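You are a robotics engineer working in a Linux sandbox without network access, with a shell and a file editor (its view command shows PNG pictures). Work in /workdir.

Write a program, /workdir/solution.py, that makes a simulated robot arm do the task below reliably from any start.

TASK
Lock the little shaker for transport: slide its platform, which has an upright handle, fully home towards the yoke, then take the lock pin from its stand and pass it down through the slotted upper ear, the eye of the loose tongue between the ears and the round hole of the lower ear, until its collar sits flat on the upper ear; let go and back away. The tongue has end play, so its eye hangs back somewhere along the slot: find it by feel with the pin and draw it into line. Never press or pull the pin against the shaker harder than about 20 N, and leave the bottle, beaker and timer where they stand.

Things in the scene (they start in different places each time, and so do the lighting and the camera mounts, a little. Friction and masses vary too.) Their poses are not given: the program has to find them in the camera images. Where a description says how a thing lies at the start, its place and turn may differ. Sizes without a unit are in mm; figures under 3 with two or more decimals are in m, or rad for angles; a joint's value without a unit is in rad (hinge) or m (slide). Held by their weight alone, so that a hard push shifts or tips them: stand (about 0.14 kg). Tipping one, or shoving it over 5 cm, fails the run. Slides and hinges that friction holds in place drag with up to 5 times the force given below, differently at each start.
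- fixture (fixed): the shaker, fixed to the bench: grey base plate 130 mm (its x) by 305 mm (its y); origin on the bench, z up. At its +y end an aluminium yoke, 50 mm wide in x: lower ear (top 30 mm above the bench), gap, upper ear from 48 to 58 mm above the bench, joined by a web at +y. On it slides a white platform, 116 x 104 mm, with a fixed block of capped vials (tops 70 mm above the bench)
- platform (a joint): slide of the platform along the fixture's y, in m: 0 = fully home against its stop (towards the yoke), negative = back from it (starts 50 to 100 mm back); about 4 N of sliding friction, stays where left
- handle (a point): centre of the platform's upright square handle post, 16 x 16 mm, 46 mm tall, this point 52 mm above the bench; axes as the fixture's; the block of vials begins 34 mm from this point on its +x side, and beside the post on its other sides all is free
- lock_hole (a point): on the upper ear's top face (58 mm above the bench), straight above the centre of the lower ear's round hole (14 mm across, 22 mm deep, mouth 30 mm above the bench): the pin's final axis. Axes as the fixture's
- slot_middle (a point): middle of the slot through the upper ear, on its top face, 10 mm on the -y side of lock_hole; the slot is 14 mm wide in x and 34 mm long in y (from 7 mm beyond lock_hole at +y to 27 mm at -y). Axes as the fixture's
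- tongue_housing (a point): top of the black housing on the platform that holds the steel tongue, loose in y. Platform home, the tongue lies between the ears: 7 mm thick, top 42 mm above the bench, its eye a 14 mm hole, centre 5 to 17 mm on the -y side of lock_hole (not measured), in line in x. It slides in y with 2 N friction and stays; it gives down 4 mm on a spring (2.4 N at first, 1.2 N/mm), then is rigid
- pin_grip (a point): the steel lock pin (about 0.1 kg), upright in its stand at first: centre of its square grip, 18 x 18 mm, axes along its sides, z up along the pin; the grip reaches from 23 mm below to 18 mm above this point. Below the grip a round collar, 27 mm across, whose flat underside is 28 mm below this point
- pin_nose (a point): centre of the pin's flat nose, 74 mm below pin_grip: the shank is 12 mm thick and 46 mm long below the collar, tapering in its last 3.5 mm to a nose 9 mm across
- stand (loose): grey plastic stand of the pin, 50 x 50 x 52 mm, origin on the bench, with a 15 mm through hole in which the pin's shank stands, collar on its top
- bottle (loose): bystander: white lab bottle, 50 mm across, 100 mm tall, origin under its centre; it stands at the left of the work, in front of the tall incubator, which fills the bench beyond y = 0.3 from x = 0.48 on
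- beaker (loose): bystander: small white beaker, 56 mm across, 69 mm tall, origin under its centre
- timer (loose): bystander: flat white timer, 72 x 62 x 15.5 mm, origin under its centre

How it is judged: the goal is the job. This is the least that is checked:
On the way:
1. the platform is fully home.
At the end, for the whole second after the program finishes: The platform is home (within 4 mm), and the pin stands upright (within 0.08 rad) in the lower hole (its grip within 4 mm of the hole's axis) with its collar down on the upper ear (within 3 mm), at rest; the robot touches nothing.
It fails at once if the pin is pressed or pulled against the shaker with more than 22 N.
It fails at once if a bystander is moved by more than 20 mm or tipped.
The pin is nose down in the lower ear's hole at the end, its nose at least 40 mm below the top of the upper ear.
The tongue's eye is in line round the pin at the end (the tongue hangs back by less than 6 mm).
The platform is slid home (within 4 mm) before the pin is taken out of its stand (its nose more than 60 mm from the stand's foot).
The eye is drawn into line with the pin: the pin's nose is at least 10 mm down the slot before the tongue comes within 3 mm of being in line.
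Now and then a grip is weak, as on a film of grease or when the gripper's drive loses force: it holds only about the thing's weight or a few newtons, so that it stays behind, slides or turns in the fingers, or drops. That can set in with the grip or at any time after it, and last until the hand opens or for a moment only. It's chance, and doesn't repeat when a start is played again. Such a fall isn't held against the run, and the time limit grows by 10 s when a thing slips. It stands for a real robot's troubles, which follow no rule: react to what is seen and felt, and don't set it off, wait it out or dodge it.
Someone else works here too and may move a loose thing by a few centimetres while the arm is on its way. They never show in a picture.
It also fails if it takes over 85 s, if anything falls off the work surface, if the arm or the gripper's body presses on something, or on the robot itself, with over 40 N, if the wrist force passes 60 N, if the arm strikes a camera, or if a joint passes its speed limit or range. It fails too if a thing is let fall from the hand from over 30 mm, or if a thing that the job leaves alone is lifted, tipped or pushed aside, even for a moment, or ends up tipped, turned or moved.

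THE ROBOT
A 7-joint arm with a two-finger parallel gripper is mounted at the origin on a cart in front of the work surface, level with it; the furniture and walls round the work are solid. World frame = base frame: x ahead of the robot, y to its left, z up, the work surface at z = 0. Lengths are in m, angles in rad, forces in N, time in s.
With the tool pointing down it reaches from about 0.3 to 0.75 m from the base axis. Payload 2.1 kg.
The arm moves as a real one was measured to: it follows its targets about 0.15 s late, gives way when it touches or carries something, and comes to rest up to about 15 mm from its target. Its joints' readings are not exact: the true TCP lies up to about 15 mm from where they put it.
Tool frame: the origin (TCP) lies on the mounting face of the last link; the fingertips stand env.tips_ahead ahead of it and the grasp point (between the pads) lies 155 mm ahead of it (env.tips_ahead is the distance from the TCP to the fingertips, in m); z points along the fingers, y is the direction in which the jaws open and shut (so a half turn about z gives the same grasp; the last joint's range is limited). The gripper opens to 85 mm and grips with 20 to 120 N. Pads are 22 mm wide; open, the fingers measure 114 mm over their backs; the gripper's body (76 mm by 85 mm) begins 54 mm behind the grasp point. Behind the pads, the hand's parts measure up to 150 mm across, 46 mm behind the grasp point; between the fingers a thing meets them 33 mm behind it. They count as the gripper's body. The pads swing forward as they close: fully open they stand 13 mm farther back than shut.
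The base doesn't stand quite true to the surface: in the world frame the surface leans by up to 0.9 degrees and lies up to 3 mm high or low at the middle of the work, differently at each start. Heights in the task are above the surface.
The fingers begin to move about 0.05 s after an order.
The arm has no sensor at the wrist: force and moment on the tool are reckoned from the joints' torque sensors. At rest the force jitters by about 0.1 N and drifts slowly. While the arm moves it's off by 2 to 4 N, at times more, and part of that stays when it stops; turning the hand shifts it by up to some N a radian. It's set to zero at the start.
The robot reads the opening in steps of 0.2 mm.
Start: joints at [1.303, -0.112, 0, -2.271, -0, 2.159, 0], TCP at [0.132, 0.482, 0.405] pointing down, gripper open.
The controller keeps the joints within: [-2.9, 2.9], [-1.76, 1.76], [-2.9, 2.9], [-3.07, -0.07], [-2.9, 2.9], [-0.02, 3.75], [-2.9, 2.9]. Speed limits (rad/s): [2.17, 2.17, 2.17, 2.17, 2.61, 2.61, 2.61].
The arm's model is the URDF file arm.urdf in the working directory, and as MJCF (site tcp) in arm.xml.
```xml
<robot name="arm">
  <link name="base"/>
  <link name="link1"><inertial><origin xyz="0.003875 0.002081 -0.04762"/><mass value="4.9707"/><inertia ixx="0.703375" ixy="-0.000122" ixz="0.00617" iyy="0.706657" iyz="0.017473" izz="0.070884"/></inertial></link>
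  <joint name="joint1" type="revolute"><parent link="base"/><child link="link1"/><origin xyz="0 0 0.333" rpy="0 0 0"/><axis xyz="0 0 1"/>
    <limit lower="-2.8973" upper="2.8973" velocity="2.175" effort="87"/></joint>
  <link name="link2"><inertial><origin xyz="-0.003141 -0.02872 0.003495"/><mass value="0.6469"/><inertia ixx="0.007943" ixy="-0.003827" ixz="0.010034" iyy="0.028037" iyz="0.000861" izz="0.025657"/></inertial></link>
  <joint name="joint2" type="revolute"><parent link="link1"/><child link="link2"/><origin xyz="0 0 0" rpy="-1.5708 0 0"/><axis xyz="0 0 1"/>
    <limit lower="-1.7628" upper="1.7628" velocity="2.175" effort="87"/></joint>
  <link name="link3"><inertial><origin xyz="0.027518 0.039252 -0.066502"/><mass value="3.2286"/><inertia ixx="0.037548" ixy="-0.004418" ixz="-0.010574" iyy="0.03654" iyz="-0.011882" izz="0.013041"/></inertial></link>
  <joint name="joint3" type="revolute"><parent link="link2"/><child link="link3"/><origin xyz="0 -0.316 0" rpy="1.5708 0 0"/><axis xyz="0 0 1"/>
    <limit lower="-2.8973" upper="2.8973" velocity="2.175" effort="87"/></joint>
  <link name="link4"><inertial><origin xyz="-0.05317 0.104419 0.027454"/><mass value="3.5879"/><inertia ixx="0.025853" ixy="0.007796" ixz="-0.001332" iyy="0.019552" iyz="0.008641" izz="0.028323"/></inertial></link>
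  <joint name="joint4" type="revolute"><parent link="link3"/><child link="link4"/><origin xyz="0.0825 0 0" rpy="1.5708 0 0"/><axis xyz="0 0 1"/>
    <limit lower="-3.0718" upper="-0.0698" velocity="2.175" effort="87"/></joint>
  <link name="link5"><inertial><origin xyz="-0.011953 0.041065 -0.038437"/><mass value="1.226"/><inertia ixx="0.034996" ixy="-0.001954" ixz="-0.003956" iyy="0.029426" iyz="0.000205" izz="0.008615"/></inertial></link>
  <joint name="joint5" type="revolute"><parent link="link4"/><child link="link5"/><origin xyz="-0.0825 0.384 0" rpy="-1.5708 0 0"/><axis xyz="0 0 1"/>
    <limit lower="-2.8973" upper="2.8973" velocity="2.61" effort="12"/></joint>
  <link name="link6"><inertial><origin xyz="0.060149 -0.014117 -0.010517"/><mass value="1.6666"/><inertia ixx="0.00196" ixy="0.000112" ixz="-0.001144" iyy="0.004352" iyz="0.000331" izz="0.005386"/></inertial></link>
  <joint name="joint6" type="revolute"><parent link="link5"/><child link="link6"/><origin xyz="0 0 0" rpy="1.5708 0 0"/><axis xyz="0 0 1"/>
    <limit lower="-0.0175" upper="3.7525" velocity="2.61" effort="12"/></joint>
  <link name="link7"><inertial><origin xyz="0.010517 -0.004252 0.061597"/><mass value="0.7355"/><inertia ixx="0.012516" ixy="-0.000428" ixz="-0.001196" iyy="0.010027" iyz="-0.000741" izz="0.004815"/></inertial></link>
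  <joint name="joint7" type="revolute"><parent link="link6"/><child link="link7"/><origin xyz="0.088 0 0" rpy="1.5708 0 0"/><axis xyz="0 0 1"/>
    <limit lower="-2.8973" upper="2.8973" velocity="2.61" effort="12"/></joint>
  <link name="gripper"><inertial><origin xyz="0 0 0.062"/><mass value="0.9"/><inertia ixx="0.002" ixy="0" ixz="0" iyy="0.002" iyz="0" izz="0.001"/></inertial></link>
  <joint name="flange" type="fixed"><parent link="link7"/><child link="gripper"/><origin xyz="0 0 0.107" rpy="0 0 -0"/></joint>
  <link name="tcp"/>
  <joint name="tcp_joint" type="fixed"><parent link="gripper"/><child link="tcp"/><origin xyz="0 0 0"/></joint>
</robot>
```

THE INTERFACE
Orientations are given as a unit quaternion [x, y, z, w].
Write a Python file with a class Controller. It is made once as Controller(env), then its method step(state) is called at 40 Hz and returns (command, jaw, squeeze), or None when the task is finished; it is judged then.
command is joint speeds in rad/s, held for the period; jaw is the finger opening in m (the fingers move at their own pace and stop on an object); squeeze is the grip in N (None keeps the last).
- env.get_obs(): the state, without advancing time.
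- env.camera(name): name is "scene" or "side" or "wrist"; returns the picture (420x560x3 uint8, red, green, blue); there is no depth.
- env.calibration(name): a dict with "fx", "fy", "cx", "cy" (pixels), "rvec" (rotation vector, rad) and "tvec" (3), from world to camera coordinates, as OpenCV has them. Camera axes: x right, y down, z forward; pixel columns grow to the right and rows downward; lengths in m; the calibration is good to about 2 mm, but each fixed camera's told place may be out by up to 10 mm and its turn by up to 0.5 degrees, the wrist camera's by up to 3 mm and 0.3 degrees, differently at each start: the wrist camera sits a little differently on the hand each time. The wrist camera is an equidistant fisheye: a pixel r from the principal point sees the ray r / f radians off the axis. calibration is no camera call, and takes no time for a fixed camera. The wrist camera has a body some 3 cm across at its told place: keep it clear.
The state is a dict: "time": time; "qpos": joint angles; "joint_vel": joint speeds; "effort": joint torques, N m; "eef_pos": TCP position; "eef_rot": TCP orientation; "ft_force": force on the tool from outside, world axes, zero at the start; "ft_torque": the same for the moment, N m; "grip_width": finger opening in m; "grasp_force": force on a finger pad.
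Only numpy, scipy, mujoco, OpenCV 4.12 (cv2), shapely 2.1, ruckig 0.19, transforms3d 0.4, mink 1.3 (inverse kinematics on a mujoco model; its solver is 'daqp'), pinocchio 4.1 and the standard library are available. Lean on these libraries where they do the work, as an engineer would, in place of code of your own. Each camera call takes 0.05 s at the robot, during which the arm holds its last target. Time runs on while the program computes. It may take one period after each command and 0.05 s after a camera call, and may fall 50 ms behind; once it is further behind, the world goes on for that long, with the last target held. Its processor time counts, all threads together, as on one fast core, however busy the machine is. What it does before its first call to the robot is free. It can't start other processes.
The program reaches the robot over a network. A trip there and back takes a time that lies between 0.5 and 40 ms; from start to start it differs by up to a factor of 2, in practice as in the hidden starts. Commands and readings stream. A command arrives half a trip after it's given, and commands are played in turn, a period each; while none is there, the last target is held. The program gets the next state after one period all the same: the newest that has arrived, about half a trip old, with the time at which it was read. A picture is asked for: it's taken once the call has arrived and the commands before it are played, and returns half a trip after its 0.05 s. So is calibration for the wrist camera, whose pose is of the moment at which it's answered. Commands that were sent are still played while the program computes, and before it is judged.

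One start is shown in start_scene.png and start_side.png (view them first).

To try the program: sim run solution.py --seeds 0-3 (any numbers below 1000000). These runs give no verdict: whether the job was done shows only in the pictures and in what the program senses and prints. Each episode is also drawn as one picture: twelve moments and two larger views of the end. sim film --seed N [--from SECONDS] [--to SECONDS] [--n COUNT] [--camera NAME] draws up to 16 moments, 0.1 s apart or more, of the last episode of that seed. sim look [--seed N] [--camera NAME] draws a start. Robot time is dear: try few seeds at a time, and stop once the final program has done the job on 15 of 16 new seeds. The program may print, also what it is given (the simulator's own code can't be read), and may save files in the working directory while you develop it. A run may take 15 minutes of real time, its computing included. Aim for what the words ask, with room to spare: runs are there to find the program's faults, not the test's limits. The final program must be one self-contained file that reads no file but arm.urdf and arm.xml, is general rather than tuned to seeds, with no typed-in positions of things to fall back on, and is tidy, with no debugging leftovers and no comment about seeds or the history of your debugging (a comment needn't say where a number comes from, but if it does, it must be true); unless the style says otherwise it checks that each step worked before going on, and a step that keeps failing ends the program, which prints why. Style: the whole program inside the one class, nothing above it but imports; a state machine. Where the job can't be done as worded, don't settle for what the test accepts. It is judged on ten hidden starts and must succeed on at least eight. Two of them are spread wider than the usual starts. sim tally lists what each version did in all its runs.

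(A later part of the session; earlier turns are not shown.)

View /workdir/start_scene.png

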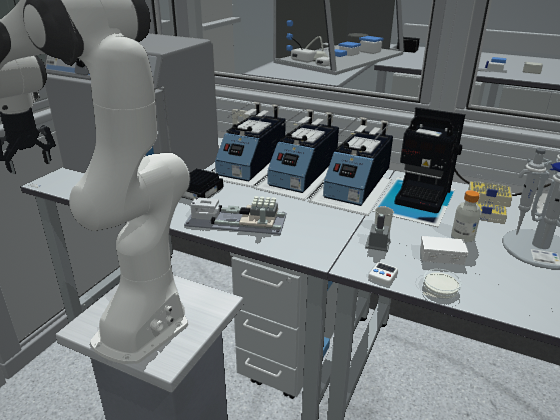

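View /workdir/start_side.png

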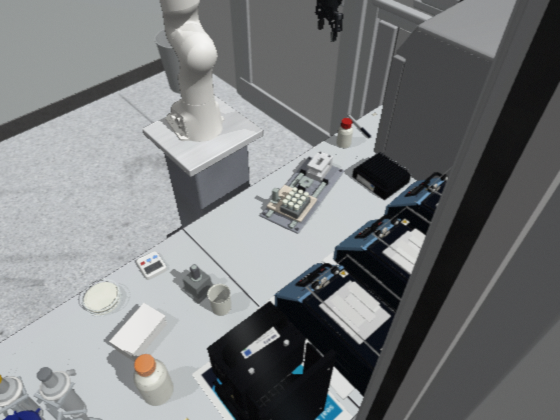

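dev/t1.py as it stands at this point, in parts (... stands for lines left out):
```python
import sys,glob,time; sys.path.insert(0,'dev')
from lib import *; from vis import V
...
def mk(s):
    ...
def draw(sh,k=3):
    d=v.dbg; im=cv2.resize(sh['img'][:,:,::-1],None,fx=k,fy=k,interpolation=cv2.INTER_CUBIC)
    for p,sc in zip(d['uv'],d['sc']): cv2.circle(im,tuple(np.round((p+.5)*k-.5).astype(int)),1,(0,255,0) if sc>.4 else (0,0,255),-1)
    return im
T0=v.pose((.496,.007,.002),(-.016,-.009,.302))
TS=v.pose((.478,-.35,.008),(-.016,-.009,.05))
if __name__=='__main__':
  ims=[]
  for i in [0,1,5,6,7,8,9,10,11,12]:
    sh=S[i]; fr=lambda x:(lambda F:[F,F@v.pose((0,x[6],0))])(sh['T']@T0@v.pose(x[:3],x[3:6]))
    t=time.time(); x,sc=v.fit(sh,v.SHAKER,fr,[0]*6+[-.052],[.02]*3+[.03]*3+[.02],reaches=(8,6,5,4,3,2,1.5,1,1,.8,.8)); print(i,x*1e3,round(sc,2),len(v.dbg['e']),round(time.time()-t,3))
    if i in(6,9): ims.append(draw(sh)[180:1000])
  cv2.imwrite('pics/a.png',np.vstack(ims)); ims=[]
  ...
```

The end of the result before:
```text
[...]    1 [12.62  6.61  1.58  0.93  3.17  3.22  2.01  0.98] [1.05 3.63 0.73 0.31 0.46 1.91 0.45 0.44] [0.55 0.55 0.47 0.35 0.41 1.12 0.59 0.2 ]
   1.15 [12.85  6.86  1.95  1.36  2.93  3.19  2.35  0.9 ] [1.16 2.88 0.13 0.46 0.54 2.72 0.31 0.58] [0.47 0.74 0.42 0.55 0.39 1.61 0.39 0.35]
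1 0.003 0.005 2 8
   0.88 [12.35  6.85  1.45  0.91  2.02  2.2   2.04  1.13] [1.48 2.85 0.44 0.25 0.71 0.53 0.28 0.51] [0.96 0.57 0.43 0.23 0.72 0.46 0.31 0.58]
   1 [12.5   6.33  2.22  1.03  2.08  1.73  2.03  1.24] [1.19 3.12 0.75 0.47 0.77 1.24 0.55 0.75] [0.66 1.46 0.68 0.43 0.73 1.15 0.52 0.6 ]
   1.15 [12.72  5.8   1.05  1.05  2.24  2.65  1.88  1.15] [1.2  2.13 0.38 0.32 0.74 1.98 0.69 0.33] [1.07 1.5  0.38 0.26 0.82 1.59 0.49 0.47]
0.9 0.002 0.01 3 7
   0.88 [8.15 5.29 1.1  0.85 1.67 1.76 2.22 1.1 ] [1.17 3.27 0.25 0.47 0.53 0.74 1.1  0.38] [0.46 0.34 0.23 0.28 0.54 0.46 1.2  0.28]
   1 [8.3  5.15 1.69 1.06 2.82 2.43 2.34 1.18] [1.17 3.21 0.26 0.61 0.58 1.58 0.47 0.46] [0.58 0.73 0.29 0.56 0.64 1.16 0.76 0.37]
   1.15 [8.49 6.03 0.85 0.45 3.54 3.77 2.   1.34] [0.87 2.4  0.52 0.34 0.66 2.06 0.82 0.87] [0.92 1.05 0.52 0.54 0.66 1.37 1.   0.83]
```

```bash
cd /workdir; cat > solution.py <<'E'
from collections import Counter, deque

import cv2
import mink
import mujoco
import numpy as np
import ruckig
from scipy.spatial.transform import Rotation


class Controller:
    """Locks the shaker for transport."""

    DT = 0.025
    ATTEMPTS = 5

    # Arm
    JOINT_STIFFNESS = np.array([40, 30, 50, 25, 35, 25, 10.0])
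    TOOL_STIFFNESS = np.array([750, 750, 750, 15, 15, 15.0])
    FRICTION = np.array([0.78, 1.1, 0.66, 0.85, 0.6, 0.85, 0.47])
    SPEED_CAP = np.array([1.9, 1.9, 1.9, 1.9, 2.3, 2.3, 2.3])
    LAG = 7
    GRASP_POINT = 0.155
    OPEN = 0.085
    SQUEEZE = 70

    HANDLE = np.array([-0.046, -0.120, 0.064])
    EAR_TOP, TONGUE_TOP, LOWER_EAR_TOP = 0.058, 0.042, 0.030
    GRIP_HEIGHT, PIN_LENGTH, SHANK = 0.080, 0.074, 0.046
    PROBES = (-0.011, -0.0145, -0.0075, -0.0175, -0.0045, -0.0128, -0.0092, -0.016, -0.006)

    PARTS = {
        "shaker": [("box", 2, -65.3, 65.3, -260, 45.7, 1.5, 6),
                   ("box", 0, -25, 25, -45.8, 32.7, 48, 58),
                   ("box", 0, -25, 25, -45.5, 32.7, 6, 29.5),
                   ("rim", 0, -7, 7, -27, 7, 48, 58)]
        + [("box", 0, x - 5.6, x + 5.6, -256, -48, 6, 17) for x in (-40, 40)]
        + [("box", 1, x - 9, x + 9, -48.2, -37.6, 6, 23.6) for x in (-40, 40)]
        + [("disc", 0, x - 5, x + 5, y - 5, y + 5, 6, 10.3) for x in (-57, 57) for y in (-250, 35)]
        + [("disc", 0, x - 4.2, x + 4.2, 20.8, 29.2, 58, 60) for x in (-16, 16)],
        "platform": [("box", 2, -57.8, 57.8, -152, -48.2, 22.5, 27.6),
                     ("box", 3, -53.8, -37.8, -128, -112, 30, 74.5),
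                     ("box", 3, -12, 48.4, -152.1, -72, 28, 50),
                     ("box", 2, -12.7, 12.7, -69, -39.3, 28, 43.8)]
        + [("disc", 0, x - 6.8, x + 6.8, y - 6.8, y + 6.8, 62, 69.8)
           for x in (-0.8, 18.2, 37.1) for y in (-140.1, -121.5, -102.7, -84.1)],
        "stand": [("box", 0, -33.2, 33.2, -33.2, 33.2, 0, 3), ("box", 0, -25, 25, -25, 25, 3, 52)],
        "pin": [("disc", 0, -6.2, 6.2, -6.2, 6.2, 17.5, 18.8),
                ("box", 2.5, -9.1, 9.1, -9.1, 9.1, -25, 17.5),
                ("disc", 0, -13.4, 13.4, -13.4, 13.4, -28, -23.3),
                ("disc", 0, -6, 6, -6, 6, -70.5, -28)],
        "left": [("box", 0, -11, 11, 0, 7.6, -37.5, 0), ("screen", 0, -12, 12, 6, 16, -45, -10),
                 ("screen", 0, -21, 21, -3, 34, -100, -37)],
        "right": [("box", 0, -11, 11, -7.6, 0, -37.5, 0), ("screen", 0, -12, 12, -16, -6, -45, -10),
                  ("screen", 0, -21, 21, -34, 3, -100, -37)],
        "hand": [("screen", 0, -40, 40, -75, 75, 0, 98)],
    }

    OFFSETS, MOUNT, BENCH, SHAKER = slice(0, 7), slice(7, 13), slice(13, 16), slice(16, 19)
    SLIDE, STAND, PIN = slice(19, 20), slice(20, 23), slice(23, 29)

    def __init__(self, env):
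        self.env = env
        self.model = mujoco.MjModel.from_xml_path("arm.xml")
        self.data = mujoco.MjData(self.model)
        self.ik = mink.Configuration(self.model)
        self.tool_task = mink.FrameTask("tcp", "site", position_cost=1.0, orientation_cost=0.5)
        self.posture_task = mink.PostureTask(self.model, cost=[0, 0, 0.01, 0, 0, 0, 0], gain=0.02)
        self.posture_task.set_target(np.zeros(7))
        self.ik_limits = [mink.ConfigurationLimit(self.model, min_distance_from_limits=0.12)]

        self.obs = env.get_obs()
        self.q_ref = np.array(self.obs["qpos"])
        self.q_sent = self.q_ref.copy()
        self.trail = deque([self.q_ref] * self.LAG, self.LAG)
        self.trim = np.zeros(7)
        self.soft = np.zeros((3, 3))
        self.forces = deque(maxlen=8)
        self.tare = np.zeros(3)
        self.jaw = self.OPEN
        self.work_point = np.array([0, 0, self.GRASP_POINT])

        cal = env.calibration("wrist")
        self.focal = np.array([cal["fx"], cal["fy"]])
        self.centre = np.array([cal["cx"], cal["cy"]])
        self.mount = np.linalg.inv(self.pose(cal["tvec"], cal["rvec"]) @ self.flange(self.q_ref))

        self.x = np.zeros(29)
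        self.cov = np.diag(np.r_[[0.012] * 7, [0.002] * 3, [0.003] * 3, 0.002, 0.008, 0.008, [1.0] * 13] ** 2)
        self.holder = "stand"

        self.visits = Counter()
        self.state = "find_shaker"
        self.action = self.find_shaker()

    # ------------------------------------------------------------------ state machine

    def step(self, state):
        self.obs = state
        self.forces.append(np.array(state["ft_force"]))
        while True:
            try:
                next(self.action)
                return self.servo(), self.jaw, self.SQUEEZE
            except StopIteration as end:
                if not self.enter(*end.value):
                    return None

    def enter(self, state, why=None):
        if why:
            print(f"{self.obs['time']:.1f} s, {self.state}: {why}")
            self.visits[self.state] += 1
            if state == "stop" or self.visits[self.state] >= self.ATTEMPTS:
                print(f"Giving up: {why}.")
                return False
        if state == "done":
            print("The shaker is locked.")
            return False
        self.state, self.action = state, getattr(self, state)()
        return True

    def find_shaker(self):
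        y = (0.0, 0.1, -0.12)[self.visits["find_shaker"] % 3]
        yield from self.move(self.downward((0.53, y, 0.29), 0), speed=0.45)
        shot = yield from self.snap()
        if not self.search_shaker(shot):
            return "find_shaker", "the shaker is not to be seen"
        return "grip_handle",

    def grip_handle(self):
        self.jaw = 0.06
        yield from self.move(self.over_handle(0.06))
        shot = yield from self.snap()
        if self.update(shot, ("shaker", "platform"))["platform"] < 0.4:
            return "find_shaker", "the platform is not where it was seen"
        yield from self.move(self.over_handle(0.04), speed=0.1)
        if (yield from self.move(self.over_handle(0), speed=0.07, guard=12)):
            yield from self.move(self.over_handle(0.06), speed=0.1)
            return "grip_handle", "the fingers met something on the way down"
        yield from self.settle(0.001)
        yield from self.zero_force()
        yield from self.set_jaw(0)
        if not 0.012 < self.obs["grip_width"] < 0.021:
            yield from self.let_go(0.06, 0.06)
            return "grip_handle", "the handle is not between the fingers"
        return "slide_home",

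    def slide_home(self):
        shaker = self.places()["shaker"]
        along = shaker[:3, 1]
        home = self.downward(self.HANDLE, 0, shaker)
        left = lambda: (home - self.actual())[:3, 3] @ along
        push = lambda: -self.force() @ along
        self.soft = np.eye(3) - np.outer(along, along)
        drag = []
        for _ in range(int(7 / self.DT)):
            if left() > 0.005:
                drag.append(push())
            if push() > min(np.median(drag[-20:] or [0]) + 8 + 40 * (left() > 0.004), 36):
                break
            yield from self.creep(along * np.clip(2.5 * left(), 0.01, 0.05))
        yield from self.unload()
        yield from self.let_go(0.05, 0.07)
        self.forget(self.SLIDE, 0, 0.01)
        self.x[self.SLIDE] = -max(left(), 0)
        shot = yield from self.snap()
        self.search_slide(shot)
        if self.x[self.SLIDE] < -0.0015:
            return "grip_handle", f"the platform is still {-1000 * self.x[self.SLIDE][0]:.1f} mm from home"
        return "find_stand",

    def find_stand(self):
        self.jaw, self.holder = self.OPEN, "stand"
        x, y = ((0.53, -0.30), (0.50, -0.42), (0.53, -0.12), (0.50, 0.1))[self.visits["find_stand"] % 4]
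        yield from self.move(self.downward((x, y, 0.26), 0))
        shot = yield from self.snap()
        if not self.search_stand(shot):
            return "find_stand", "the stand with the pin is not to be seen"
        return "grip_pin",

    def grip_pin(self):
        for height in (0.07, 0.035, 0):
            for _ in range(3):
                goal = self.over_pin(height)
                if (yield from self.move(goal, speed=0.3 if height > 0.05 else 0.08, guard=None if height > 0.05 else 8)):
                    yield from self.move(self.over_pin(0.07), speed=0.1)
                    return "grip_pin", "the fingers met something on the way down"
                yield from self.settle(0.001 if height == 0 else 0.003)
                shot = yield from self.snap()
                if not self.track_stand(shot):
                    yield from self.move(self.shifted((0, 0, 0.08 - height)), speed=0.15)
                    return "find_stand", "the stand is no longer there"
                miss = np.linalg.norm((self.over_pin(height) - self.actual())[:2, 3])
                if miss < (0.0015 if height == 0 else 0.008):
                    break
                if miss > 0.008 and height == 0:
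                    yield from self.move(self.shifted((0, 0, 0.04)), speed=0.1)
                    return "grip_pin", "the stand has been moved"
        yield from self.set_jaw(0)
        if not 0.015 < self.obs["grip_width"] < 0.0215:
            yield from self.let_go(self.OPEN, 0.06)
            return "grip_pin", "the pin's grip is not square between the fingers"
        self.take_pin()
        return "lift_pin",

    def lift_pin(self):
        yield from self.zero_force()
        up = self.places()["shaker"][:3, 2]
        yield from self.move(self.shifted(up * 0.055), speed=0.07)
        yield from self.move(self.shifted(up * 0.045), speed=0.15)
        shot = yield from self.snap()
        self.track_pin(shot)
        return "carry",

    def carry(self):
        yield from self.move(self.over_slot(self.PROBES[0], 0.105), speed=0.3)
        shot = yield from self.snap()
        self.update(shot, ("shaker", "platform"))
        self.track_pin(shot)
        yield from self.move(self.over_slot(self.PROBES[0], self.EAR_TOP + 0.01), speed=0.1)
        yield from self.settle(0.001)
        shot = yield from self.snap()
        self.update(shot, ("shaker", "platform"))
        self.track_pin(shot)
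        return "feel_for_eye",

    def feel_for_eye(self):
        height = self.EAR_TOP + 0.006
        for y in self.PROBES:
            yield from self.move(self.over_slot(y, height), speed=0.05)
            yield from self.settle(0.0006)
            yield from self.press(self.LOWER_EAR_TOP - 0.004, 8)
            depth = self.nose()[2]
            yield from self.unload()
            if depth < self.LOWER_EAR_TOP + 0.004:
                return "draw_eye",
            if depth > self.TONGUE_TOP + 0.006:
                yield from self.move(self.over_slot(y, self.EAR_TOP + 0.01), speed=0.05)
                return "carry", "the pin missed the slot"
            height = self.TONGUE_TOP + 0.003
            yield from self.move(self.over_slot(y, height), speed=0.05)
        yield from self.move(self.over_slot(y, self.EAR_TOP + 0.01), speed=0.05)
        return "carry", "the eye was not found"

    def draw_eye(self):
        shaker = self.places()["shaker"]
        across, along, up = shaker[:3, :3].T
        yield from self.move(self.shifted(up * 0.0015), speed=0.02)
        self.soft = np.outer(across, across)
        for _ in range(int(5 / self.DT)):
            left = 0.0003 - self.nose()[1]
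            if left < 0 or -self.force() @ along > 14:
                break
            yield from self.creep(along * np.clip(2 * left, 0.003, 0.012))
        yield from self.unload()
        return "seat_pin",

    def seat_pin(self):
        seat = self.EAR_TOP - self.SHANK
        yield from self.press(seat - 0.005, 9, guided=True)
        depth = self.nose()[2]
        yield from self.unload()
        if depth > seat + 0.003:
            return "draw_eye", "the pin does not go down the lower hole"
        return "release",

    def release(self):
        yield from self.let_go(0.05, 0.09)
        shot = yield from self.snap()
        return "done",

    # ------------------------------------------------------------------ goals

    def downward(self, point, yaw, frame=np.eye(4)):
        return frame @ self.pose(point, (0, 0, yaw)) @ np.diag([1, -1, -1, 1.0])

    def shifted(self, step):
        return self.pose(step) @ self.reference()

    def over_handle(self, height):
        return self.downward(self.HANDLE + (0, 0, height), 0, self.places()["platform"])

    def over_pin(self, height):
        places = self.places()
        pin = np.linalg.inv(places["bench"]) @ places["pin"]
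        wanted = self.x[self.SHAKER][2] / 2 - 0.2
        yaw = wanted + (np.arctan2(pin[1, 0], pin[0, 0]) - wanted + np.pi / 4) % (np.pi / 2) - np.pi / 4
        return self.downward(pin[:3, 3] + (0, 0, height + 0.004), yaw, places["bench"])

    def over_slot(self, y, height):
        return self.downward((0, y, height), 0, self.places()["shaker"])

    def nose(self):
        return (np.linalg.inv(self.places()["shaker"]) @ self.actual())[:3, 3]

    # ------------------------------------------------------------------ motion

    @staticmethod
    def pose(point=(0, 0, 0), rotvec=(0, 0, 0)):
        T = np.eye(4)
        T[:3, :3] = cv2.Rodrigues(np.array(rotvec, float))[0]
        T[:3, 3] = point
        return T

    def flange(self, q):
        self.data.qpos[:] = q
        mujoco.mj_kinematics(self.model, self.data)
        T = np.eye(4)
        T[:3, :3], T[:3, 3] = self.data.site_xmat[0].reshape(3, 3), self.data.site_xpos[0]
        return T

    def jacobian(self, q, point):
        at = (self.flange(q) @ self.pose(point))[:3, 3].copy()
        mujoco.mj_comPos(self.model, self.data)
        J = np.zeros((6, 7))
        mujoco.mj_jac(self.model, self.data, J[:3], J[3:], at, self.model.site_bodyid[0])
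        return J

    def work_pose(self, q):
        return self.flange(q + self.x[self.OFFSETS]) @ self.pose(self.work_point)

    def reference(self):
        return self.work_pose(self.q_ref)

    def actual(self):
        return self.work_pose(self.obs["qpos"])

    def aim(self, T):
        self.ik.update(self.q_ref + self.x[self.OFFSETS])
        self.tool_task.set_target(mink.SE3.from_matrix(T @ self.pose(-self.work_point)))
        for _ in range(2):
            speed = mink.solve_ik(self.ik, [self.tool_task, self.posture_task], self.DT, "daqp",
                                  damping=1e-6, limits=self.ik_limits)
            self.ik.integrate_inplace(speed, self.DT)
        self.q_ref = self.ik.q - self.x[self.OFFSETS]

    def servo(self):
        speed = (self.q_ref - self.trail[-1]) / self.DT
        self.trail.append(self.q_ref)
        error = self.trail[0] - self.obs["qpos"]
        J = self.jacobian(self.q_ref, self.work_point)
        error -= np.linalg.pinv(J)[:, :3] @ self.soft @ J[:3] @ error
        hurry = np.abs(self.trail[-1] - self.trail[0]).max() / 0.02
        self.trim = np.clip(self.trim + 2.5 * self.DT * error / (1 + hurry ** 2), -0.15, 0.15)
        torque = self.FRICTION * np.clip(speed / 0.005 + error / 0.0015, -1, 1)
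        J = self.jacobian(self.q_ref, (0, 0, 0))
        stiffness = np.diag(self.JOINT_STIFFNESS) + J.T @ (self.TOOL_STIFFNESS[:, None] * J)
        command = (self.q_ref + self.trim + np.linalg.solve(stiffness, torque) - self.q_sent) / self.DT
        command /= max(1, np.abs(command / self.SPEED_CAP).max())
        self.q_sent = self.q_sent + command * self.DT
        return command

    def move(self, goal, speed=0.3, guard=None):
        self.soft = np.zeros((3, 3))
        start = self.reference()
        shift = (goal - start)[:3, 3]
        turn = Rotation.from_matrix(goal[:3, :3] @ start[:3, :3].T).as_rotvec()
        length = max(np.linalg.norm(shift), np.linalg.norm(turn) * speed / 1.1, 1e-6)
        request, path = ruckig.InputParameter(1), ruckig.Trajectory(1)
        request.target_position = [length]
        request.max_velocity, request.max_acceleration, request.max_jerk = [speed], [3.5 * speed], [25 * speed]
        ruckig.Ruckig(1).calculate(request, path)
        if guard:
            self.tare = np.mean(self.forces, 0)
        for i in range(int(path.duration / self.DT) + 1 + (self.LAG if guard else 0)):
            share = path.at_time(min((i + 1) * self.DT, path.duration))[0][0] / length
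            T = self.pose(rotvec=share * turn) @ start
            T[:3, 3] = start[:3, 3] + share * shift
            self.aim(T)
            yield
            if guard and self.force()[2] > guard:
                self.q_ref = np.array(self.obs["qpos"])
                return True
        return False

    def creep(self, velocity):
        self.aim(self.shifted(velocity * self.DT))
        yield

    def press(self, floor, limit, guided=False):
        axes = self.places()["shaker"][:3, :3]
        up = axes[:, 2]
        yield from self.zero_force()
        self.soft = np.eye(3) if guided else np.outer(up, up)
        for _ in range(int(5 / self.DT)):
            load = self.force() @ up
            if load > limit or np.linalg.norm(self.force()) > limit + 5 or self.nose()[2] < floor:
                break
            yield from self.creep(-up * (0.02 if load < 2 else 0.012))

    def unload(self):
        self.soft = np.eye(3)
        for _ in range(int(1 / self.DT)):
            force = self.force()
            if np.linalg.norm(force) < 3:
                break
            yield from self.creep(force * 0.003)
        self.trim += self.q_ref - self.obs["qpos"]
        self.q_ref = np.array(self.obs["qpos"])
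        self.trail.extend([self.q_ref] * self.LAG)

    def settle(self, tolerance, patience=1.2):
        for i in range(int(patience / self.DT)):
            if i >= self.LAG and np.linalg.norm((self.reference() - self.actual())[:3, 3]) < tolerance:
                break
            yield

    def force(self):
        return np.mean(list(self.forces)[-2:], 0) - self.tare

    def zero_force(self):
        yield
        self.tare = np.mean(self.forces, 0)

    def set_jaw(self, width):
        self.jaw = width
        widths = deque(maxlen=5)
        for i in range(int(2 / self.DT)):
            yield
            widths.append(self.obs["grip_width"])
            if i > 8 and np.ptp(widths) < 0.0003:
                break

    def let_go(self, width, rise):
        yield from self.set_jaw(width)
        self.work_point = np.array([0, 0, self.GRASP_POINT])
        yield from self.move(self.shifted((0, 0, rise)), speed=0.15)

    # ------------------------------------------------------------------ scene estimate

    def places(self, x=None, q=None, width=0):
        x = self.x if x is None else x
        q = self.obs["qpos"] if q is None else q
        flat = lambda p: self.pose((p[0], p[1], 0), (0, 0, p[2]))
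        height, lean = x[self.BENCH][0], x[self.BENCH][1:]
        at = {"hand": self.flange(q + x[self.OFFSETS]),
              "bench": self.pose((0.5, 0, height), (*lean, 0)) @ self.pose((-0.5, 0, 0))}
        at["camera"] = at["hand"] @ self.mount @ self.pose(x[self.MOUNT][:3], x[self.MOUNT][3:])
        at["shaker"] = at["bench"] @ flat(x[self.SHAKER])
        at["platform"] = at["shaker"] @ self.pose((0, x[self.SLIDE][0], 0))
        at["stand"] = at["bench"] @ flat(x[self.STAND])
        tips = self.env.tips_ahead - 0.0572 + np.sqrt(0.0575 ** 2 - (width / 2 - 0.0057) ** 2)
        at["left"] = at["hand"] @ self.pose((0, width / 2, tips))
        at["right"] = at["hand"] @ self.pose((0, -width / 2, tips))
        seat = {"stand": self.pose((0, 0, self.GRIP_HEIGHT)),
                "hand": self.downward((0, 0, self.GRASP_POINT), 0),
                "shaker": self.pose((0, 0, self.EAR_TOP - self.SHANK + self.PIN_LENGTH))}[self.holder]
        at["pin"] = at[self.holder] @ seat @ self.pose(x[self.PIN][:3], x[self.PIN][3:])
        return at

    def forget(self, part, value, sigma):
        self.x[part] = value
        self.cov[part, :] = self.cov[:, part] = 0
        self.cov[part, part] = np.diag(np.broadcast_to(sigma, self.x[part].shape) ** 2)

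    def take_pin(self):
        places = self.places()
        pin = np.linalg.inv(places["hand"] @ self.downward((0, 0, self.GRASP_POINT), 0)) @ places["pin"]
        self.holder = "hand"
        self.forget(self.PIN, (pin[0, 3], 0, pin[2, 3], 0, np.arctan2(pin[0, 2], pin[2, 2]), 0),
                    (0.0007, 0.0003, 0.0007, 0.003, 0.01, 0.003))
        self.work_at_nose()

    def work_at_nose(self):
        places = self.places()
        self.work_point = (np.linalg.inv(places["hand"]) @ places["pin"] @ (0, 0, -self.PIN_LENGTH, 1))[:3]

    def track_pin(self, shot):
        score = self.update(shot, ("pin",))["pin"]
        self.work_at_nose()
        return score

    def snap(self):
        for i in range(int(1.2 / self.DT)):
            if i >= self.LAG and np.abs(self.obs["joint_vel"]).max() < 0.012:
                break
            yield
        before = np.array(self.obs["qpos"])
        picture = self.env.camera("wrist")
        yield
        grey = cv2.cvtColor(picture, cv2.COLOR_RGB2GRAY).astype(np.float32)
        return {"grey": grey, "slopes": self.slopes(grey), "q": (before + self.obs["qpos"]) / 2,
                "width": self.obs["grip_width"]}

    def update(self, shot, groups, reach=3):
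        if self.jaw > 0:
            groups += ("left", "right")
        self.x, self.cov, scores = self.fit(shot, groups, reach)
        drift = np.zeros(len(self.x))
        drift[self.BENCH], drift[self.SHAKER] = (0.0002, 0.0005, 0.0005), (0.0002, 0.0002, 0.0005)
        self.cov += np.diag(drift ** 2)
        return scores

    def best_of(self, shot, groups, guesses, reach):
        """Takes up the guess that fits the picture best; each is a list of arguments to forget()."""
        saved, trials = (self.x, self.cov), []
        for guess in guesses:
            self.x, self.cov = saved[0].copy(), saved[1].copy()
            for entry in guess:
                self.forget(*entry)
            x, cov, scores = self.fit(shot, groups, reach)
            trials.append((np.mean(list(scores.values())), x, cov))
        score, x, cov = max(trials, key=lambda trial: trial[0])
        self.x, self.cov = (x, cov) if score > 0.5 else saved
        return score > 0.5

    def search_shaker(self, shot):
        spots = self.scan(shot, "shaker", (0.3, 0.72, -0.25, 0.4), np.arange(-0.9, 0.9, 0.03), 0.003, 3)
        guesses = [[(self.SHAKER, spot, (0.02, 0.02, 0.05))] for spot in spots]
        return self.best_of(shot, ("shaker",), guesses, 6) and self.search_slide(shot)

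    def search_slide(self, shot):
        slides = np.arange(-0.13, 0.004, 0.002)
        view = self.view(shot, self.x)["shaker"]
        points, tangents = self.outline(self.PARTS["platform"], np.array([0, 0, 10.0]), 0.006)
        scores = []
        for slide in slides:
            pixels, normals = self.to_image(view @ self.pose((0, slide, 0)), points, tangents)
            scores.append(self.match(shot, pixels, normals, 1.5)[2].mean())
        self.forget(self.SLIDE, slides[np.argmax(scores)], 0.005)
        return self.update(shot, ("shaker", "platform"))["platform"] > 0.4

    def search_stand(self, shot, region=(0.3, 0.72, -0.65, 0.35), count=5):
        spots = self.scan(shot, "stand", region, np.arange(-np.pi / 4, np.pi / 4, 0.09), 0.002, count)
        guesses = [[(self.STAND, spot, (0.005, 0.005, 0.08)),
                    (self.PIN, 0, (0.0008, 0.0008, 0.0002, 0.002, 0.002, 0.15))] for spot in spots]
        return self.best_of(shot, ("stand", "pin"), guesses, 3)

    def track_stand(self, shot):
        x, y, _ = self.x[self.STAND]
        if not self.search_stand(shot, (x - 0.08, x + 0.08, y - 0.08, y + 0.08), 2):
            return False
        self.update(shot, ("stand", "pin"), reach=1.5)
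        return True

    # ------------------------------------------------------------------ edge matching

    @staticmethod
    def slopes(grey, blur=0.7):
        grey = cv2.GaussianBlur(grey, (0, 0), blur)
        return np.dstack([cv2.Sobel(grey, cv2.CV_32F, 1, 0, scale=1 / 8),
                          cv2.Sobel(grey, cv2.CV_32F, 0, 1, scale=1 / 8), grey])

    @staticmethod
    def edge_strength(slopes, across):
        contrast = across / (slopes[..., 2] + 20)
        squareness = across ** 2 / (slopes[..., 0] ** 2 + slopes[..., 1] ** 2 + 1e-6)
        return contrast ** 2 / (contrast ** 2 + 0.025 ** 2) * squareness ** 4

    @staticmethod
    def apply(T, points):
        return points @ T[:3, :3].T + T[:3, 3]

    def view(self, shot, x):
        places = self.places(x, shot["q"], shot["width"])
        back = np.linalg.inv(places["camera"])
        return {name: back @ place for name, place in places.items()}

    def project(self, points):
        off_axis = np.hypot(points[..., 0], points[..., 1]) + 1e-9
        return self.centre + self.focal * (np.arctan2(off_axis, points[..., 2]) / off_axis)[..., None] * points[..., :2]

    def to_image(self, T, points, tangents):
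        pixels = self.project(self.apply(T, points))
        along = self.project(self.apply(T, points + 0.0005 * tangents)) - pixels
        return pixels, along[:, ::-1] * (1, -1) / (np.linalg.norm(along, axis=1, keepdims=True) + 1e-9)

    @staticmethod
    def outline(parts, eye, spacing):
        lines, rows = [], []
        for kind, fillet, *size in parts:
            radius = fillet / 1000
            box = np.reshape(size, (3, 2)) / 1000 + (radius, -radius)
            if kind == "disc":
                middle, radius = np.r_[box[:2].mean(1), 0], np.ptp(box[0]) / 2
                angles = np.linspace(0, 2 * np.pi, max(8, int(2 * np.pi * radius / spacing)), endpoint=False)
                spokes = np.c_[np.cos(angles), np.sin(angles), 0 * angles]
                for z in box[2] if np.ptp(box[2]) > 0.01 else box[2, 1:]:
                    rows.append(np.c_[middle + radius * spokes + (0, 0, z), np.cross((0, 0, 1), spokes)])
                if np.ptp(box[2]) > 0.01:
                    sight = (eye - middle)[:2]
                    for side in (-1, 1):
                        angle = np.arctan2(*sight[::-1]) + side * np.arccos(min(1, radius / np.hypot(*sight)))
                        foot = middle + radius * np.array([np.cos(angle), np.sin(angle), 0])
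                        lines.append((foot + (0, 0, box[2, 0]), 2, np.ptp(box[2])))
            elif kind != "screen":
                for axis, *sides in np.ndindex(3, 2, 2):
                    others = [(axis + 1) % 3, (axis + 2) % 3]
                    start = box[:, 0].copy()
                    start[others] = box[others, sides]
                    if kind == "rim" and start[2] < box[2, 1]:
                        continue
                    signs = 2 * np.array(sides) - 1
                    sight = (eye - start)[others] * signs
                    bulge = np.abs(sight[::-1]) if sight[0] * sight[1] < 0 else np.ones(2)
                    start[others] += radius * signs * bulge / np.hypot(*bulge)
                    lines.append((start, axis, box[axis, 1] - box[axis, 0]))
        for start, axis, length in lines:
            count, tangent = int(length / spacing), np.eye(3)[axis]
            steps = (np.arange(count) + 0.5) * length / max(count, 1)
            rows.append(np.c_[start + np.outer(steps, tangent), np.tile(tangent, (count, 1))])
        return np.hsplit(np.vstack(rows), 2)

    def hidden(self, view, groups, points):
        covered = np.zeros(len(points), bool)
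        for group in groups:
            back = np.linalg.inv(view[group])
            eye, rays = back[:3, 3], back[:3, :3] @ points.T + 1e-9
            for kind, fillet, *size in self.PARTS[group]:
                if kind == "rim":
                    continue
                box = (np.reshape(size, (3, 2)) + np.array([0.3, -0.3]) * (1 + fillet)) / 1000 - eye[:, None]
                low, high = box[:, :1] / rays, box[:, 1:] / rays
                near, far = np.minimum(low, high), np.maximum(low, high)
                if kind == "disc":
                    middle, flat = box[:2].mean(1), rays[0] ** 2 + rays[1] ** 2
                    closest = middle @ rays[:2] / flat
                    half = closest ** 2 - (middle @ middle - np.ptp(box[0]) ** 2 / 4) / flat
                    half = np.sign(half) * np.sqrt(np.abs(half))
                    near[0], far[0] = closest - half, closest + half
                near, far = near.max(0), far.min(0)
                covered |= (near < far) & (near < 1) & (far > 0)
        return covered

    def visible_outline(self, view, group, groups):
        spacing = 0.004 if group in ("shaker", "platform") else 0.0015
        points, tangents = self.outline(self.PARTS[group], np.linalg.inv(view[group])[:3, 3], spacing)
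        seen = self.apply(view[group], points)
        pixels = self.project(seen)
        end_on = np.abs((seen * (tangents @ view[group][:3, :3].T)).sum(1)) > 0.97 * np.linalg.norm(seen, axis=1)
        covers = {"hand", "left", "right", *groups, *(["pin"] if self.holder != "stand" else [])}
        keep = ~end_on & (pixels > 5).all(1) & (pixels < (554, 414)).all(1) & ~self.hidden(view, covers, seen)
        return points[keep], tangents[keep]

    def match(self, shot, pixels, normals, reach):
        span = np.ceil(2.5 * reach + 1)
        steps = np.arange(-span, span + 0.1, 0.5, dtype=np.float32)
        normals = normals.astype(np.float32)
        slopes = cv2.remap(shot["slopes"], pixels.astype(np.float32)[:, None] + steps[:, None] * normals[:, None],
                           None, cv2.INTER_CUBIC, borderMode=cv2.BORDER_REPLICATE)
        across = np.abs(slopes[..., 0] * normals[:, :1] + slopes[..., 1] * normals[:, 1:])
        before, here, after = across[:, :-2], across[:, 1:-1], across[:, 2:]
        peaks = (here > before) & (here >= after)
        offsets = steps[1:-1] + 0.25 * peaks * (after - before) / np.maximum(2 * here - before - after, 1e-6)
        weights = peaks * self.edge_strength(slopes, across)[:, 1:-1] * np.exp(-0.5 * (offsets / reach) ** 2)
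        total = weights.sum(1)
        return (weights * offsets).sum(1) / (total + 1e-9), total / (total + 0.3), weights.max(1)

    def fit(self, shot, groups, reach):
        x, prior = self.x.copy(), np.linalg.inv(self.cov)
        view = self.view(shot, x)
        nudged = [self.view(shot, x + nudge) for nudge in 1e-5 * np.eye(len(x))]
        rates = {g: np.array([(other[g] - view[g])[:3].ravel() for other in nudged]).T / 1e-5 for g in groups}
        for i, reach in enumerate(np.maximum(reach * 0.78 ** np.arange(6 + int(reach)), 0.8)):
            view = self.view(shot, x)
            if i % 5 == 0:
                outlines = {group: self.visible_outline(view, group, groups) for group in groups}
            information, pull, scores = prior.copy(), prior @ (self.x - x), dict.fromkeys(groups, 0.0)
            for group, (points, tangents) in outlines.items():
                if len(points) < 8:
                    continue
                pixels, normals = self.to_image(view[group], points, tangents)
                offsets, weights, hits = self.match(shot, pixels, normals, reach)
                seen = self.apply(view[group], points)
                gain = ((self.project(seen + 1e-5 * np.eye(3)[:, None]) - pixels) * normals).sum(2).T / 1e-5
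                J = (gain[:, :, None] * np.c_[points, np.ones(len(points))][:, None]).reshape(-1, 12) @ rates[group]
                weights = weights / (reach ** 2 + 2)
                information += J.T @ (J * weights[:, None])
                pull += J.T @ (weights * offsets)
                scores[group] = hits.mean()
            x += np.linalg.solve(information, pull)
        return x, np.linalg.inv(information), scores

    def scan(self, shot, group, region, yaws, cell, count):
        parts = self.PARTS[group]
        if group == "stand":
            lift = 1000 * self.GRIP_HEIGHT
            parts = parts + [(*part[:6], part[6] + lift, part[7] + lift) for part in self.PARTS["pin"][:3]]
        points, tangents = self.outline([(kind, 0, *size) for kind, _, *size in parts], np.array([0, 0, 10.0]), 2.5 * cell)
        tops = np.isclose(points[:, 2:], [part[7] / 1000 for part in parts]).any(1) & (tangents[:, 2] == 0)
        points, tangents = points[tops], tangents[tops]
        margin = int(np.linalg.norm(points[:, :2], axis=1).max() / cell) + 2
        xs, ys = (np.arange(low - margin * cell, high + margin * cell, cell) for low, high in np.reshape(region, (2, 2)))
        grid = np.stack(np.meshgrid(xs, ys, [0.0], indexing="ij"), -1)[:, :, 0]
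        bench = self.view(shot, self.x)["bench"]
        grey = cv2.GaussianBlur(shot["grey"], (0, 0), 0.8)
        heights, layer = np.unique(np.round(points[:, 2] / 0.004) * 0.004, return_inverse=True)
        maps = []
        for height in heights:
            pixels = self.project(self.apply(bench, grid + (0, 0, height))).astype(np.float32)
            slopes = self.slopes(cv2.remap(grey, pixels, None, cv2.INTER_LINEAR, borderMode=cv2.BORDER_REPLICATE), 0.5)
            slopes[(pixels < 0).any(2) | (pixels > (559, 419)).any(2)] = 0
            maps.append([cv2.GaussianBlur(self.edge_strength(
                slopes, np.abs(slopes[..., 0] * float(np.cos(a)) - slopes[..., 1] * float(np.sin(a)))), (0, 0), 0.8)
                for a in np.arange(12) * np.pi / 12])
        rows, columns = len(xs) - 2 * margin, len(ys) - 2 * margin
        votes = np.zeros((len(yaws), rows, columns), np.float32)
        for yaw, tally in zip(yaws, votes):
            cells = np.round(self.apply(self.pose(rotvec=(0, 0, yaw)), points)[:, :2] / cell).astype(int) + margin
            bins = np.round((np.arctan2(tangents[:, 1], tangents[:, 0]) + yaw) * 12 / np.pi).astype(int) % 12
            for (i, j), k, b in zip(cells, layer, bins):
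                tally += maps[k][b][i:i + rows, j:j + columns]
        best, spots = votes.max(0), []
        for _ in range(count):
            i, j = np.unravel_index(best.argmax(), best.shape)
            spots.append((xs[i + margin], ys[j + margin], yaws[votes[:, i, j].argmax()]))
            best[max(i - 4, 0):i + 5, max(j - 4, 0):j + 5] = 0
        return spots
E
cat > dev/wrap.txt <<'E'

import pickle, time as _t, os
_Base=Controller
np.set_printoptions(precision=1,suppress=True,linewidth=200)
class Controller(_Base):
    def __init__(s,env):
        s.log=[]; s.shots=[]; s.fits=[]; s.msgs=[]
        super().__init__(env)
    def say(s,*a):
        m='%.1f '%s.obs['time']+' '.join(str(x) for x in a); s.msgs.append(m)
    def enter(s,*a):
        s.say('>>',a); return super().enter(*a)
    def snap(s):
        sh=yield from super().snap()
        s.shots.append(dict(grey=sh['grey'].astype('u1'),q=sh['q'],width=sh['width'],t=s.obs['time'],state=s.state,x0=s.x.copy(),cov0=s.cov.copy(),holder0=s.holder,jaw=s.jaw)); return sh
    def fit(s,shot,groups,reach):
        r=super().fit(shot,groups,reach); s.say('  fit',len(s.shots)-1,{k:round(float(v),2) for k,v in r[2].items()},r[0][16:]*1e3); return r
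    def unload(s):
        s.say('  stop nose',s.nose()*1e3,'F',s.force())
        yield from super().unload()
    def step(s,st):
        try: r=super().step(st)
        except Exception:
            import traceback; traceback.print_exc(); s.say(traceback.format_exc()); r=None
        if s.shots and 'x' not in s.shots[-1] and st['time']>s.shots[-1]['t']: s.shots[-1].update(x=s.x.copy(),holder=s.holder)
        if s.shots and r is None: s.shots[-1].update(x=s.x.copy(),holder=s.holder)
        inv=np.linalg.inv(s.places()['shaker'])
        s.log.append(dict(st=st,q_sent=s.q_sent.copy(),q_ref=s.q_ref.copy(),state=s.state,nose=(inv@s.actual())[:3,3],ref=(inv@s.reference())[:3,3],F=inv[:3,:3]@s.force(),jaw=s.jaw))
        if r is None or (st['time']>84 and not hasattr(s,'_sv')) or len(s.log)%400==0:
            if st['time']>84: s._sv=1
            if not hasattr(s,'_n'): s._n='data/r_%d.pkl'%(int(_t.time()*1000)%10**8); print(s._n)
            if r is None or st['time']>84 or os.path.exists('dev/ckpt'): pickle.dump(dict(log=s.log,shots=s.shots,msgs=s.msgs,mount=s.mount),open(s._n,'wb'))
        return r
E
cat > dev/run.sh <<'E'
cd /workdir; cat solution.py dev/wrap.txt > dev/d.py; sim run dev/d.py --seeds $1
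E
cat > dev/off.py <<'E'
import sys,pickle,glob,time,numpy as np,cv2
sys.path.insert(0,'/workdir'); from solution import Controller
np.set_printoptions(precision=1,suppress=True,linewidth=200)
S0=pickle.load(open('/workdir/data/e1_0_14925.pkl','rb'))['shots'][2]
class Env:
    tips_ahead=.1734
    def get_obs(s): return S0['st']
    def calibration(s,n): return S0['cal']
def mk(c,s):
    g=(s['grey'] if 'grey' in s else cv2.cvtColor(s['img'],cv2.COLOR_RGB2GRAY)).astype('f')
    return dict(grey=g,slopes=c.slopes(g),q=s['q'] if 'q' in s else s['st']['qpos'],width=s['width'] if 'q' in s else s['st']['grip_width'])
def draw(c,sh,groups,k=2):
    im=cv2.cvtColor(cv2.resize((255*(sh['grey']/255)**.7).astype('u1'),None,fx=k,fy=k,interpolation=cv2.INTER_CUBIC),cv2.COLOR_GRAY2BGR); v=c.view(sh,c.x)
    for g in groups:
        P,D=c.visible_outline(v,g,groups)
        if len(P)==0: continue
        uv,n=c.to_image(v[g],P,D); h=c.match(sh,uv,n,.8)[2]
        for p,sc in zip(uv,h): cv2.circle(im,tuple(np.round((p+.5)*k-.5).astype(int)),1,(0,255,0) if sc>.4 else (0,0,255),-1)
    return im
def grid(im,n):
    im=list(im)
    while len(im)%n: im.append(im[0]*0)
    return np.vstack([np.hstack(im[i:i+n]) for i in range(0,len(im),n)])
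def load(n): return pickle.load(open(glob.glob(f'/workdir/data/r_*{n}.pkl')[0],'rb'))
E
cat > dev/t3.py <<'E'
from off import *
ims=[]
for f,a,b in [('e2_',0,1),('e1_0_14646',0,1),('e1_0_14925',1,2)]:
    W=[s for s in pickle.load(open(glob.glob('data/'+f+'*')[0],'rb'))['shots'] if s['name']=='wrist']
    c=Controller(Env()); sh=mk(c,W[a]); t=time.time(); print(c.search_shaker(sh),c.x*1e3,time.time()-t); ims.append(draw(c,sh,('shaker','platform','left','right')))
    sh=mk(c,W[b]); t=time.time(); print(c.search_stand(sh),c.x*1e3,time.time()-t); ims.append(draw(c,sh,('stand','pin','left','right')))
cv2.imwrite('pics/a.png',grid(ims,2))
E
OMP_NUM_THREADS=1 python dev/t3.py
```

View /workdir/pics/a.png

```text
True [  2.3   4.3   2.7  -3.1  12.5   0.6  -1.7   0.7  -2.6   0.1   0.7   1.5   1.1   0.4  -7.1   1.2 492.5  11.9 297.9 -51.7   0.    0.    0.    0.    0.    0.    0.    0.    0. ] 0.6040620803833008
True [   1.2    4.6    3.1   -2.9   13.6    0.2   -2.6    0.8   -2.6    0.1    0.6    1.     0.9    0.4   -6.7    2.8  492.3   11.8  297.6  -51.7  490.8 -345.9  -65.9   -0.    -0.4    0.    -0.1   -0.1
   24.1] 0.3430018424987793
True [  -1.2    8.8   -2.7   -7.4    3.7   -4.     0.6    1.6   -0.6    0.9    0.5    0.8    0.1    0.3   -1.9   -2.7  523.9   60.4 -264.8  -68.5    0.     0.     0.     0.     0.     0.     0.     0.
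    0. ] 0.6244986057281494
False [  -1.2    8.8   -2.7   -7.4    3.7   -4.     0.6    1.6   -0.6    0.9    0.5    0.8    0.1    0.3   -1.9   -2.7  523.9   60.4 -264.8  -68.5    0.     0.     0.     0.     0.     0.     0.     0.
    0. ] 0.27477073669433594
True [  0.7   5.2  -2.6  -3.7   6.3   2.6  -2.4   0.8  -2.6   0.1   0.5   1.1   0.7   0.5  -5.6   2.2 487.5   9.4 295.6 -51.1   0.    0.    0.    0.    0.    0.    0.    0.    0. ] 0.6042203903198242
True [  -0.3    6.3   -2.5   -2.5    5.2    2.4   -2.5    0.8   -2.6    0.1    0.4    1.1    0.7    0.4   -7.8    2.8  487.6    8.5  294.9  -51.1  486.4 -347.8  -70.8    0.3    0.     0.    -0.    -0.
  -86.2] 0.29968786239624023
```

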